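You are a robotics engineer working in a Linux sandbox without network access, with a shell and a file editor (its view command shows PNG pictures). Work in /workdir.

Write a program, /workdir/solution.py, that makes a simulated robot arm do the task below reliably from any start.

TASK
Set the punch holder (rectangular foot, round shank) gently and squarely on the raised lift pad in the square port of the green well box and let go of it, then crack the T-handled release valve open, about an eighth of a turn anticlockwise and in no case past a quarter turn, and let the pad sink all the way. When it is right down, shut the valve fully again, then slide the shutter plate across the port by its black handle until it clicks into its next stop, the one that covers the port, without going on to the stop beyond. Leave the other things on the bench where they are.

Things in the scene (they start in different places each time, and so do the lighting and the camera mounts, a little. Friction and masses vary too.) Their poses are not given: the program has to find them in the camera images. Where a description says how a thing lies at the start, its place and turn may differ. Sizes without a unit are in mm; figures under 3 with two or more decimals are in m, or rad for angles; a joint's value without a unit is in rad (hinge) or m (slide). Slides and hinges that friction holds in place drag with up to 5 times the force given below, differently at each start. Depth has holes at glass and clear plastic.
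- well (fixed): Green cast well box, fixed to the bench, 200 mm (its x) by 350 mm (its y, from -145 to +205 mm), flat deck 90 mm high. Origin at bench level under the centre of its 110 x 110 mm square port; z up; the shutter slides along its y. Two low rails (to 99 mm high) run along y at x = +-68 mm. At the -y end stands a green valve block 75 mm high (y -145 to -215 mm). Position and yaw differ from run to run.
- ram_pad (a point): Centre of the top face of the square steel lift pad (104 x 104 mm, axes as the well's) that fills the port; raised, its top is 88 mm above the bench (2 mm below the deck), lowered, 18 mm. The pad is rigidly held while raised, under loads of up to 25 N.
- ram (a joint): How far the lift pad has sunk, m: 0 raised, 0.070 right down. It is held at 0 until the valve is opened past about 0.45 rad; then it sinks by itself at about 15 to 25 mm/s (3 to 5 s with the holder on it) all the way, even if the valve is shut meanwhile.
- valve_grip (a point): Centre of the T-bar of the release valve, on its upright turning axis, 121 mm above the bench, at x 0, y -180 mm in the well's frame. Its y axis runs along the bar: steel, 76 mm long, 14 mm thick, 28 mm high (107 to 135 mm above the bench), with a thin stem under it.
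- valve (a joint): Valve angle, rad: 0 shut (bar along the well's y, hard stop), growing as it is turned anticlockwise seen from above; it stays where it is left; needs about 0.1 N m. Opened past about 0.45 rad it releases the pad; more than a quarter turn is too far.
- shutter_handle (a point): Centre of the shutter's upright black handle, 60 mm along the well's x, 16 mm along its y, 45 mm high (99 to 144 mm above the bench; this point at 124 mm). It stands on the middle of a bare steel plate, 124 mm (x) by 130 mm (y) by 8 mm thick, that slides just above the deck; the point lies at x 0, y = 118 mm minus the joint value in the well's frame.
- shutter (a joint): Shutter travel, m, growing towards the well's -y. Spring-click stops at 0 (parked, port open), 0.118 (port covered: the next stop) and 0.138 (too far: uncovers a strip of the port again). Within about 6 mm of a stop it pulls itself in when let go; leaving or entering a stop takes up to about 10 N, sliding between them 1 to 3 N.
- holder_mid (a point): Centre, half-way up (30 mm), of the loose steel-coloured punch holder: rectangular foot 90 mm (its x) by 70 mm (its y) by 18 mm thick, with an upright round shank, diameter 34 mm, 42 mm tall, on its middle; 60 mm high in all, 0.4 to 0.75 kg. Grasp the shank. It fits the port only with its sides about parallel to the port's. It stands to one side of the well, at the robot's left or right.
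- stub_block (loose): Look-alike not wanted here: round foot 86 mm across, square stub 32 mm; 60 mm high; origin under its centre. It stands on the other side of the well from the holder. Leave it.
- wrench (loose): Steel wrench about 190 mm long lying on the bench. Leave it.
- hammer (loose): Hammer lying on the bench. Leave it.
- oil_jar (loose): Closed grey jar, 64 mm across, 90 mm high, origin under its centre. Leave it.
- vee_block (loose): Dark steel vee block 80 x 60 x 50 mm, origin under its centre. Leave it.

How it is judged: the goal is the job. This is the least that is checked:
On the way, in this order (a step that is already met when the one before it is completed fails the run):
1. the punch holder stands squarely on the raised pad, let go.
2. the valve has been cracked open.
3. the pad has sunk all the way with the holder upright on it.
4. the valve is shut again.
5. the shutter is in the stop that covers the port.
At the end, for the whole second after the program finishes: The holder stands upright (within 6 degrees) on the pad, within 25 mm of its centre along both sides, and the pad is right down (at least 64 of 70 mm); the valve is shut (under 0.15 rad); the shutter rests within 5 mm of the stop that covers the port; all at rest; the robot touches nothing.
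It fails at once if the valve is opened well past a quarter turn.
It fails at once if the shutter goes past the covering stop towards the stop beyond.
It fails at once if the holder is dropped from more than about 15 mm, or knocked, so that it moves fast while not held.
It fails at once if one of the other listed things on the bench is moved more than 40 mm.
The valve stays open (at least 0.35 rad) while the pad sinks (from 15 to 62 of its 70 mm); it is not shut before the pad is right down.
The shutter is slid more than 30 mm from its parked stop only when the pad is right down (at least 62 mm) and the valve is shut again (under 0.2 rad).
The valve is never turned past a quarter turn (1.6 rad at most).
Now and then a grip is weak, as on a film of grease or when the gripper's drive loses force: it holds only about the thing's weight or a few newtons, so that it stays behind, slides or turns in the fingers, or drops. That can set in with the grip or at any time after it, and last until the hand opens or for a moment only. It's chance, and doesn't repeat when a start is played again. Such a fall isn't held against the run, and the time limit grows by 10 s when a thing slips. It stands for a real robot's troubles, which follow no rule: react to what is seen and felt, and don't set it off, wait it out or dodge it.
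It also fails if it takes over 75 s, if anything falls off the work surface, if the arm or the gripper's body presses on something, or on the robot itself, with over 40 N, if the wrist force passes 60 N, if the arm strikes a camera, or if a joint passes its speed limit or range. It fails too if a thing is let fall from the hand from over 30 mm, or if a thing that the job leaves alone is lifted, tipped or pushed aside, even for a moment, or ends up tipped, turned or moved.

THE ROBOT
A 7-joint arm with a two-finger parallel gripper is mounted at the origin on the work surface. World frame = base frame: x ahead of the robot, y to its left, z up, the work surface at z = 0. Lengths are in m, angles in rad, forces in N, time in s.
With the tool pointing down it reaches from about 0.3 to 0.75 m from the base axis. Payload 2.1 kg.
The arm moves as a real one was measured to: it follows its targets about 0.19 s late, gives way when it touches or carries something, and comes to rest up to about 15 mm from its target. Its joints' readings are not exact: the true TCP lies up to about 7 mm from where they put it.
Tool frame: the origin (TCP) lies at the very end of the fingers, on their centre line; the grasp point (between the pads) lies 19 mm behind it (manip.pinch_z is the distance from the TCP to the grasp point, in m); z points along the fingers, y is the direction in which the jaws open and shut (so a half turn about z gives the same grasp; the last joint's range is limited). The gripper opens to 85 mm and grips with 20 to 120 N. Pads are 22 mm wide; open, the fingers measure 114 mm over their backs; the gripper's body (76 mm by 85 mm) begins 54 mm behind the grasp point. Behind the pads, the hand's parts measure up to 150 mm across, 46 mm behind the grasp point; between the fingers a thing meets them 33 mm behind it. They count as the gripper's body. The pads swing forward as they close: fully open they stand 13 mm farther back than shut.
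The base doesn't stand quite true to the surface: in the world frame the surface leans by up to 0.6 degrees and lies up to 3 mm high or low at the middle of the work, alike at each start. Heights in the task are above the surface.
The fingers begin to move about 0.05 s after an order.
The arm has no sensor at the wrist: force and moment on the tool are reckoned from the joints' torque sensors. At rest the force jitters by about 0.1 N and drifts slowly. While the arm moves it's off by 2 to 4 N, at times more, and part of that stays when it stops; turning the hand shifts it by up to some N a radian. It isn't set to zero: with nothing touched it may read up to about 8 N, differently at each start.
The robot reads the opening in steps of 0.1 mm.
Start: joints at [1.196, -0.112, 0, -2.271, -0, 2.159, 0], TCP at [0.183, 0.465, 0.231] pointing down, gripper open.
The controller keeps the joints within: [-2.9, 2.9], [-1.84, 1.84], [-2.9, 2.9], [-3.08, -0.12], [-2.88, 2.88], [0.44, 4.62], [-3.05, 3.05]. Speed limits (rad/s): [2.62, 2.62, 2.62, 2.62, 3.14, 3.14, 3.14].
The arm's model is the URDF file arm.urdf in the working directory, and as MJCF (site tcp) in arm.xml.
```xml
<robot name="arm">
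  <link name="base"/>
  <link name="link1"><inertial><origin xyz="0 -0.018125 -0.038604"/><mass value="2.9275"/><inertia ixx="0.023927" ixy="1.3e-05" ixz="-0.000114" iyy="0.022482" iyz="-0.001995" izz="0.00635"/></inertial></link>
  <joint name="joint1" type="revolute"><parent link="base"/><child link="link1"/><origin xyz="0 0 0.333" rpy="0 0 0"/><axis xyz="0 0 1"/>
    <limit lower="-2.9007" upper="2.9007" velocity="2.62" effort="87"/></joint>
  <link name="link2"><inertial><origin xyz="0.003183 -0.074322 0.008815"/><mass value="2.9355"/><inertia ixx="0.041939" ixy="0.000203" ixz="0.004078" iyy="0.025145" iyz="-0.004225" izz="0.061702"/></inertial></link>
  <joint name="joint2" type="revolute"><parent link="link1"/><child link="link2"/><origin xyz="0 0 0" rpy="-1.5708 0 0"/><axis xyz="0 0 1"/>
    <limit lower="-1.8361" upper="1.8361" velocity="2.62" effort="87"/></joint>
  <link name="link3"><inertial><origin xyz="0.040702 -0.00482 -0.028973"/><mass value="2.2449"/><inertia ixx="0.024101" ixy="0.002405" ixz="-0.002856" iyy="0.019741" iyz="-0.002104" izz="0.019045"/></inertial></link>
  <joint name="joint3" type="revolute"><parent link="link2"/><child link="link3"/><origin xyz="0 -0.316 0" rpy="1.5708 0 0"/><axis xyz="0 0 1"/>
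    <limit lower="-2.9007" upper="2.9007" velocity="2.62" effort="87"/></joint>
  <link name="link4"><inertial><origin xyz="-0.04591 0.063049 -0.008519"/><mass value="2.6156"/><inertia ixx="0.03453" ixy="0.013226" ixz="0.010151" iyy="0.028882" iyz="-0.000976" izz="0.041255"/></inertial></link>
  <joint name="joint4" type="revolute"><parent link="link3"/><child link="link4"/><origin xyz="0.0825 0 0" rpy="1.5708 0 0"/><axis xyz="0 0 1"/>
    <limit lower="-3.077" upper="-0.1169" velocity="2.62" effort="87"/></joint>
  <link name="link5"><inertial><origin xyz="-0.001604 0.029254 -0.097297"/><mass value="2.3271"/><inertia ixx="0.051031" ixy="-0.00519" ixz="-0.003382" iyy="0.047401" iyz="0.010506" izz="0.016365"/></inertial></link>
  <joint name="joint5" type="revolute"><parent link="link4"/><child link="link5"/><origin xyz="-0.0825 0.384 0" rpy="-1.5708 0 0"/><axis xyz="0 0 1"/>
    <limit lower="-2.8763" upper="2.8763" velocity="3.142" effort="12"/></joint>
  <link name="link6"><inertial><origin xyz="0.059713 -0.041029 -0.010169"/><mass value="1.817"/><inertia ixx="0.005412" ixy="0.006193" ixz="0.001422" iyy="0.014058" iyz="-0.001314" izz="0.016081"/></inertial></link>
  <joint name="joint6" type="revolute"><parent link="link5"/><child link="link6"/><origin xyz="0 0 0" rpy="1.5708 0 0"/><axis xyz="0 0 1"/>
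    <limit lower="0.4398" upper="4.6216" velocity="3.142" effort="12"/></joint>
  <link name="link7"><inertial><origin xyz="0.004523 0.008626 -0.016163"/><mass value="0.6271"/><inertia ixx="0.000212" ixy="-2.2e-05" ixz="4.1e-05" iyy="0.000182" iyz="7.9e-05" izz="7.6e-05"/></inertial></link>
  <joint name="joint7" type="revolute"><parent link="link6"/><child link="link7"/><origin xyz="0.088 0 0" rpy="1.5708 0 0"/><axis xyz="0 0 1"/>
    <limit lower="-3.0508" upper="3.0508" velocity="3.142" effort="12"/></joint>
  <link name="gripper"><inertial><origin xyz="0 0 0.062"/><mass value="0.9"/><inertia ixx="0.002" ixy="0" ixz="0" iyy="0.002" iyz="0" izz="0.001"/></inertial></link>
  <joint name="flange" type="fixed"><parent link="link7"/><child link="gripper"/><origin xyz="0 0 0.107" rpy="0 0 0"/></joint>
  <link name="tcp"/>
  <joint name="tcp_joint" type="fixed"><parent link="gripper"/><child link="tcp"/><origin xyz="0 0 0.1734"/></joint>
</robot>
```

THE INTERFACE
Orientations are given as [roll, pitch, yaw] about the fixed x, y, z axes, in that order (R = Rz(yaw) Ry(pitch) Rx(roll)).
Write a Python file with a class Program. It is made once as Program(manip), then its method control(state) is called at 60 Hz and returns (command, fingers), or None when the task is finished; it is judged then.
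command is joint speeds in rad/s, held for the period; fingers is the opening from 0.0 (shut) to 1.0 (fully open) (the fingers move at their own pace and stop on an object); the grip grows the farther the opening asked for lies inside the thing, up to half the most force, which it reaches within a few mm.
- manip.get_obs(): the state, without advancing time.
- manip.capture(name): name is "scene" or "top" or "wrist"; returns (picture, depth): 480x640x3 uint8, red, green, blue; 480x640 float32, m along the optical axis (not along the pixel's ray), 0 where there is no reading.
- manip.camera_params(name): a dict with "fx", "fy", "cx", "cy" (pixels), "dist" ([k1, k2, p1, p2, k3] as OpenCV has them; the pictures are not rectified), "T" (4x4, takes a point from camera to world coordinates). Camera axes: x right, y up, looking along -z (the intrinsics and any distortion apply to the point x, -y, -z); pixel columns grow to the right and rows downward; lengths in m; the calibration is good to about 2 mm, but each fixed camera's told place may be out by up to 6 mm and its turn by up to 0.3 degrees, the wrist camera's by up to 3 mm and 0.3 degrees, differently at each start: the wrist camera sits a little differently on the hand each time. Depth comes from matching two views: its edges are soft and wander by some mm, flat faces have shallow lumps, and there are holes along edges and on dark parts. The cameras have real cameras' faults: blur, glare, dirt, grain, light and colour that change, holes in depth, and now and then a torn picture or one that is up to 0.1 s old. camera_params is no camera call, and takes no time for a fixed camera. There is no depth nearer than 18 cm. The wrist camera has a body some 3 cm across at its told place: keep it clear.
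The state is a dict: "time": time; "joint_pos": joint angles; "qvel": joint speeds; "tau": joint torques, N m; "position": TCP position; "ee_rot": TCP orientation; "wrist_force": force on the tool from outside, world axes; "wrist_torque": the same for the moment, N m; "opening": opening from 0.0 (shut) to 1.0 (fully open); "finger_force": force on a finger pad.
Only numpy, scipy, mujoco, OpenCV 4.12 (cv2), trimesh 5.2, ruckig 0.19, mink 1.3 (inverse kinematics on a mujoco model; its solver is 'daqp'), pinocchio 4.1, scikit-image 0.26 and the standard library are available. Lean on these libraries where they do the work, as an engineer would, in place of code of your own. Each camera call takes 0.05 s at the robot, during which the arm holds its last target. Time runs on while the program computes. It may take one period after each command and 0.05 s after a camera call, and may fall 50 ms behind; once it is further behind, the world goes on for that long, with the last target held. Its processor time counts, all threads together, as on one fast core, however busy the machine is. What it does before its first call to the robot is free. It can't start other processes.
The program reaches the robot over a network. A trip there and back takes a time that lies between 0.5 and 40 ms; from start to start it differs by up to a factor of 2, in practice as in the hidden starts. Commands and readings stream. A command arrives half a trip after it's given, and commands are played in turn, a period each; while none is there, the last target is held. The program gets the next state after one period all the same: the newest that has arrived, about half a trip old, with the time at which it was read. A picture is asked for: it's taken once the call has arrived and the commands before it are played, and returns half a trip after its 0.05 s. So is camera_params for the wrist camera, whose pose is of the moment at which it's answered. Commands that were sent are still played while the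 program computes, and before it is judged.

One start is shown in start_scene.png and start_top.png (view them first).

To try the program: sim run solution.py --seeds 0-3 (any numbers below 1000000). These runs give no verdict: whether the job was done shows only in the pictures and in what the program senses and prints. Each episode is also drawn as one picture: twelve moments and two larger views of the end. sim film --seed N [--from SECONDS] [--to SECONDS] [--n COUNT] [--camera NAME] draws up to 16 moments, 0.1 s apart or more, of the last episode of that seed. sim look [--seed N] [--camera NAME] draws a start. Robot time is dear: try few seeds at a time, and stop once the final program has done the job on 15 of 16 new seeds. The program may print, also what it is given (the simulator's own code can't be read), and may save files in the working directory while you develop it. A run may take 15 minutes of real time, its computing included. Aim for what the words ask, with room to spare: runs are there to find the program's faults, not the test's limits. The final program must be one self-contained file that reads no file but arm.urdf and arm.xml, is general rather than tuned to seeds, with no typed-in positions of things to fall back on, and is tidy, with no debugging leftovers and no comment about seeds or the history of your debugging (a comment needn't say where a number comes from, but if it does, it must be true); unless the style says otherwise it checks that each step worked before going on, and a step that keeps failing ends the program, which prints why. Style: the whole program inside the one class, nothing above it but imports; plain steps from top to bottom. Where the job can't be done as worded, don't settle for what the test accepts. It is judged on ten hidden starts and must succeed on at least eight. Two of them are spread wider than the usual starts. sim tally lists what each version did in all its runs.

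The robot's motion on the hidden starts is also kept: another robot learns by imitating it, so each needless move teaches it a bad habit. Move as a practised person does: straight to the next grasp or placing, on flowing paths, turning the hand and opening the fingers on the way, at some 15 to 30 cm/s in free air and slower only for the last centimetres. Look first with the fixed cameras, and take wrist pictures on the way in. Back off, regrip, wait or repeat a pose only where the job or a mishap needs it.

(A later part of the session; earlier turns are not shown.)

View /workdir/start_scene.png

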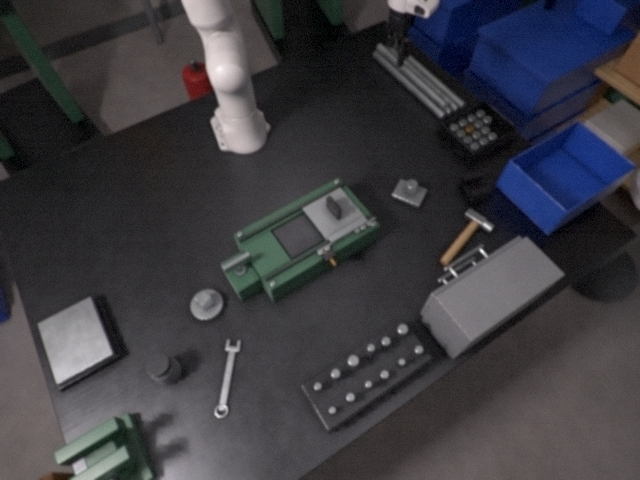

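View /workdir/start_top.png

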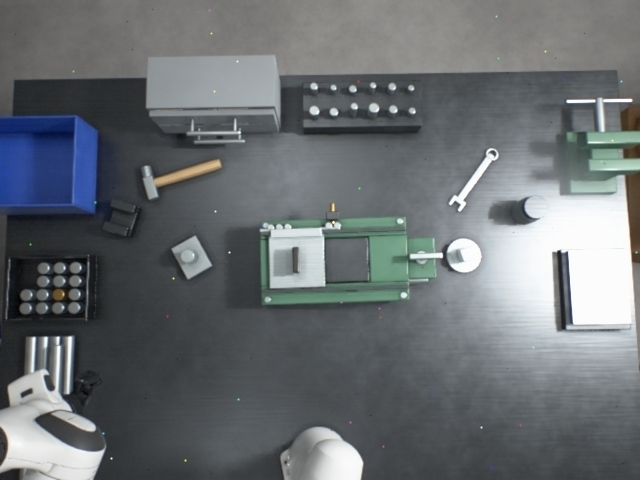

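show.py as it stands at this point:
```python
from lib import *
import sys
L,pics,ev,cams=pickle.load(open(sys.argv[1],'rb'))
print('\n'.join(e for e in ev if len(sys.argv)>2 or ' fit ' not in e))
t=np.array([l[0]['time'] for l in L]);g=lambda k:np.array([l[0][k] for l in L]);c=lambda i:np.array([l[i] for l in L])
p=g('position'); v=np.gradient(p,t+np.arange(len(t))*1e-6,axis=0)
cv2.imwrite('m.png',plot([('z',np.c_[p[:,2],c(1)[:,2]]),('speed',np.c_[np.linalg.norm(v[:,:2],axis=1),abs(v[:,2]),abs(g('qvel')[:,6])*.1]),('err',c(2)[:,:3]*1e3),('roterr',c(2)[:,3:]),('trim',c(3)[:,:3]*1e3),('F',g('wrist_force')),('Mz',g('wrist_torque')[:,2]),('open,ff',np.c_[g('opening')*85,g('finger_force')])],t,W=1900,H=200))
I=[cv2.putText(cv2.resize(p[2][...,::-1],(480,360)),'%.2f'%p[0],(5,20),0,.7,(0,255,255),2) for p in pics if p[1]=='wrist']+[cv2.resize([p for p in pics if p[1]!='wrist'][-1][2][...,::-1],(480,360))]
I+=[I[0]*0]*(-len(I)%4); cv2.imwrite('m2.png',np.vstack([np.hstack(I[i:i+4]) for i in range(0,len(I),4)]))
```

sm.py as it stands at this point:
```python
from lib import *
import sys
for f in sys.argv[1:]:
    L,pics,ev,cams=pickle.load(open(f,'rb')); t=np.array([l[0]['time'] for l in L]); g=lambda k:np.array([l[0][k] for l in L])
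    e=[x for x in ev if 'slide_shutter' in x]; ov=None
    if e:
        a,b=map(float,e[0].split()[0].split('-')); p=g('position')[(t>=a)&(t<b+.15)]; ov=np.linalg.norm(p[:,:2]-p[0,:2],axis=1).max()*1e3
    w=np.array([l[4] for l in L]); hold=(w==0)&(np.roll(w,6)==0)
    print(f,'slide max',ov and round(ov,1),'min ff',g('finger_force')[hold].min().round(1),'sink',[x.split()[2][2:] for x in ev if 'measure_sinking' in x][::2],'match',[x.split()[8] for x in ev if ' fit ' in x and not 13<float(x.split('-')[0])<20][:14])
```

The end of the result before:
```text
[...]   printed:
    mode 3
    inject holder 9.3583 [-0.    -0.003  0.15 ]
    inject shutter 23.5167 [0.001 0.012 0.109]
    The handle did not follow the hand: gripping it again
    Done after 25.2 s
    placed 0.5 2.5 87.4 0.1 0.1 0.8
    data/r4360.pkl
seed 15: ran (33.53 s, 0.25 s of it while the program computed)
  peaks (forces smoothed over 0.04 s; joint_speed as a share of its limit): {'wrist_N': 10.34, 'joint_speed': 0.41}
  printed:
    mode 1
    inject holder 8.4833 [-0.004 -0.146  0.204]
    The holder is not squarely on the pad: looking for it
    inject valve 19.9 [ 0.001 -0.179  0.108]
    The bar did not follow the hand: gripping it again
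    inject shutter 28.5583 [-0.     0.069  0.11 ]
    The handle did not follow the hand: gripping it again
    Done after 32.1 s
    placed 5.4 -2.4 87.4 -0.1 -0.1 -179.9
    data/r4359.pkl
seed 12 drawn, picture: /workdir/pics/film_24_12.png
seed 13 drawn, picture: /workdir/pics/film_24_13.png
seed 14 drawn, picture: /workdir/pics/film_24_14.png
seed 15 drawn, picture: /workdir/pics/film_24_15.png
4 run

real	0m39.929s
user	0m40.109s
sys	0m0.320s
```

```bash
cd /workdir; for f in 4357 4360 4359 4358; do echo == $f; python show.py data/r$f.pkl > o.txt;  grep -v 'sinking\| px \|let_go' o.txt | cut -c1-130 | tail -n +4; grep ' px ' o.txt | awk '{printf "%s ",$4}'; echo; done; python sm.py data/r43*.pkl | cut -c1-60; python show.py data/r4359.pkl >/dev/null
```

View /workdir/m.png

View /workdir/m2.png

```text
== 4357
2.59-3.86 grip True | [496.2 300.7  27.6 -19.2] op 32.5
0.35-3.86 pick_holder 0.3 0.0 26.8 -179.8 -0.2 -179.8 | [496.2 300.7  27.6 -19.2] op 32.5
3.86-6.31 place_holder False | [587.7 -48.1 199.2  -5.6] op 24.8
6.53-6.86 find_holder_again 586.8 -58.2 92.2 -0.7 -0.4 -1.5 | [587.1 -49.8 163.7  -5.6] op 64.0
6.86-6.98 seated True | [587.  -49.8 163.6  -5.6] op 64.0
8.63-8.72 measure 592.4 -59.3 2.5 -1.1 -0.8 -6.5 | [ 569.8 -227.1  174.3  -95.6] op 46.0
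8.72-10.10 grip True | [ 568.1 -235.5  114.   -96.5] op 13.0
6.98-10.10 grip_valve None | [ 568.1 -235.5  114.   -96.5] op 13.0
10.10-11.42 turn_valve None | [ 568.1 -235.5  114.   -52.2] op 13.0
11.42-14.36 await_pad None | [ 568.1 -235.5  114.   -52.1] op 13.0
15.18-16.62 regrip None | [ 568.2 -236.5  114.4  -79.4] op 13.0
14.36-17.44 turn_valve None | [ 568.2 -236.5  114.3  -97.6] op 13.0
19.73-19.82 measure_shutter 0.000 | [604.3  60.2 176.   -6.6] op 46.0
19.82-20.90 grip True | [598.   63.9 112.4  -6.5] op 15.3
22.42-23.52 regrip None | [589.4 -34.6 114.4  -6.3] op 15.2
20.90-24.10 slide_shutter None | [587.5 -52.5 114.5  -6.3] op 15.2
25.17-25.25 measure_shutter 0.118 | [584.9 -53.8 198.7  -6.3] op 46.0
17.56-25.25 close_shutter None | [584.9 -53.8 198.7  -6.3] op 46.0
998 932 937 888 829 839 864 801 769 750 732 736 728 689 567 587 632 602 567 580 614 1190 1028 
== 4360
4.77-6.02 grip True | [ 366.6 -424.9   34.7    5.3] op 32.5
0.35-6.02 pick_holder -0.6 0.0 26.4 178.5 -0.6 0.1 | [ 366.6 -424.9   34.7    5.3] op 32.5
8.90-8.99 measure 444.2 39.0 3.5 -0.8 -0.8 -12.0 | [439.4  35.6 175.8 -10.6] op 32.5
6.02-9.66 place_holder True | [446.5  40.4 150.1 -11.9] op 38.0
10.39-10.53 seated True | [443.1  20.8 199.3 -21. ] op 64.0
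11.71-11.81 measure 445.0 35.8 1.1 -1.1 -0.6 -11.6 | [ 405.  -134.   179.6 -101.9] op 46.0
11.81-12.96 grip True | [ 406.5 -138.1  111.6 -101.6] op 13.0
10.53-12.96 grip_valve None | [ 406.5 -138.1  111.6 -101.6] op 13.0
12.96-14.28 turn_valve None | [ 407.1 -138.1  111.6  -57.3] op 13.0
14.28-17.17 await_pad None | [ 407.1 -138.1  111.6  -57.2] op 13.0
17.17-18.47 turn_valve None | [ 406.6 -138.1  111.6 -102.9] op 13.0
20.72-20.82 measure_shutter 0.000 | [468.  153.9 176.5 -11.6] op 46.0
20.82-21.92 grip True | [465.7 158.5 110.9 -11.8] op 15.3
23.63-24.02 regrip None | [441.8  43.  109.9 -11.8] op 15.3
21.92-24.02 slide_shutter None | [441.8  43.  109.9 -11.8] op 15.3
25.13-25.23 measure_shutter 0.118 | [441.3  42.3 198.3 -11.8] op 46.0
18.58-25.23 close_shutter None | [441.3  42.3 198.3 -11.8] op 46.0
767 748 714 637 656 628 611 567 534 536 502 469 435 428 416 377 356 378 405 395 1135 1029 
== 4359
5.13-6.33 grip True | [ 444.9 -472.4   36.2  -40.6] op 32.5
0.36-6.33 pick_holder 0.2 0.0 26.4 -178.7 -1.0 -179.9 | [ 444.9 -472.4   36.2  -40.6] op 32.5
6.33-8.92 place_holder False | [519.7 -14.8 216.7 -14. ] op 23.5
9.17-9.78 find_holder_again 505.0 -60.7 100.0 0.2 -3.9 152.2 | [539.5  38.4 189.3 -10.7] op 64.0
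9.78-9.90 seated False | [539.6  38.4 189.3 -10.7] op 64.0
11.10-11.20 measure 504.8 -62.8 99.2 1.3 -4.2 151.1 | [505.3 -59.9 209.2 -27.5] op 64.0
11.28-11.38 measure 504.9 -62.5 99.8 1.3 -4.1 151.4 | [505.4 -60.9 191.8 -27.8] op 64.0
11.38-12.57 grip True | [508.9 -63.1 126.1 -28.8] op 32.5
9.90-12.57 pick_holder -3.8 0.0 26.3 -178.5 4.3 179.9 | [508.9 -63.1 126.1 -28.8] op 32.5
14.06-14.15 measure 539.0 18.9 2.7 -0.9 -1.3 -11.5 | [534.6  14.7 177.4 -10.4] op 32.2
12.57-15.60 place_holder True | [543.1  20.8 125.3 -11.6] op 32.3
16.27-16.39 seated True | [542.6  19.9 186.1 -13.3] op 64.0
17.76-17.85 measure 537.9 20.7 2.0 -1.4 -0.6 -11.4 | [ 499.6 -154.1  177.6 -101.5] op 46.0
17.85-18.95 grip True | [ 504.1 -152.   114.3 -101.3] op 13.0
16.39-18.95 grip_valve None | [ 504.1 -152.   114.3 -101.3] op 13.0
20.02-21.02 regrip None | [ 503.2 -152.7  114.3  -61. ] op 12.9
18.95-21.60 turn_valve None | [ 503.2 -152.7  114.2  -57. ] op 13.0
21.60-23.03 await_pad None | [ 503.2 -152.7  114.2  -56.9] op 13.0
23.03-24.33 turn_valve None | [ 503.9 -152.6  114.2 -101.9] op 12.9
26.57-26.66 measure_shutter 0.000 | [560.4 139.8 178.4 -11.3] op 46.0
26.66-27.74 grip True | [558.5 142.  113.4 -11.2] op 15.2
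28.68-29.93 regrip None | [546.8  81.1 113.5 -11.3] op 15.2
27.74-30.99 slide_shutter None | [536.9  28.  114.  -11.4] op 15.2
32.06-32.15 measure_shutter 0.118 | [535.2  26.1 200.6 -11.2] op 46.0
24.45-32.15 close_shutter None | [535.2  26.1 200.6 -11.2] op 46.0
637 630 602 569 572 535 442 499 482 493 1097 1007 
== 4358
4.78-5.99 grip True | [ 538.2 -355.1   35.4   19.1] op 32.5
0.35-5.99 pick_holder -0.9 0.0 26.6 178.6 -0.5 0.2 | [ 538.2 -355.1   35.4   19.1] op 32.5
5.99-7.71 place_holder False | [ 529.5 -126.1  216.9    3.7] op 23.5
7.96-8.92 find_holder_again 529.8 -257.7 -3.5 -1.3 -0.3 4.8 | [ 5.254e+02  2.390e+01  2.122e+02 -5.000e-01] op 64.0
8.92-9.04 seated False | [ 5.254e+02  2.390e+01  2.122e+02 -5.000e-01] op 64.0
10.56-10.65 measure 530.5 -263.2 8.1 -1.5 0.0 4.5 | [ 528.8 -255.6  185.7    4.8] op 64.0
11.12-11.21 measure 530.3 -262.0 7.7 -1.4 -0.1 4.8 | [ 529.6 -263.   110.6    4.5] op 64.0
11.21-12.39 grip True | [ 531.1 -260.3   34.3    4.9] op 32.5
9.04-12.39 pick_holder -1.0 0.0 26.6 178.6 -0.1 0.1 | [ 531.1 -260.3   34.3    4.9] op 32.5
15.06-15.15 measure 527.6 83.6 4.8 -0.8 -1.0 -11.2 | [522.5  79.9 182.5 -10. ] op 32.4
12.39-16.80 place_holder True | [528.4  85.3 118.8 -11.1] op 32.4
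17.45-17.57 seated True | [527.8  85.  181.8 -11.6] op 64.0
18.99-19.08 measure 530.0 82.8 2.6 -1.2 -0.6 -10.8 | [ 489.   -89.9  179.6 -101.2] op 46.0
19.08-20.20 grip True | [ 494.9  -91.5  114.1 -100.7] op 13.0
17.57-20.20 grip_valve None | [ 494.9  -91.5  114.1 -100.7] op 13.0
20.87-22.32 regrip None | [494.7 -91.5 114.7 -82.5] op 12.9
20.20-23.32 turn_valve None | [494.6 -91.6 114.6 -56.4] op 12.9
23.32-26.40 await_pad None | [494.6 -91.6 114.6 -56.3] op 12.9
26.40-27.70 turn_valve None | [ 494.9  -91.5  114.7 -101.2] op 12.9
29.97-30.06 measure_shutter 0.000 | [550.9 201.9 180.9 -10.7] op 46.0
30.06-31.19 grip True | [546.2 204.3 109.8 -10.7] op 15.3
31.76-33.04 regrip None | [543.8 185.2 111.1 -10.9] op 15.3
31.19-34.64 slide_shutter None | [527.2  89.8 111.9 -10.8] op 15.3
35.71-35.80 measure_shutter 0.118 | [524.4  88.1 197.2 -10.5] op 46.0
27.83-35.80 close_shutter None | [524.4  88.1 197.2 -10.5] op 46.0
875 852 825 760 784 753 705 691 697 633 607 570 551 528 520 491 491 459 476 451 435 1107 1065 
data/r4357.pkl slide max 119.5 min ff 0.0 sink ['012', '020'
data/r4358.pkl slide max 119.6 min ff 0.0 sink ['012', '018'
data/r4359.pkl slide max 119.3 min ff 0.0 sink ['046', '054'
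data/r4360.pkl slide max 119.1 min ff 0.0 sink ['014', '020'
```

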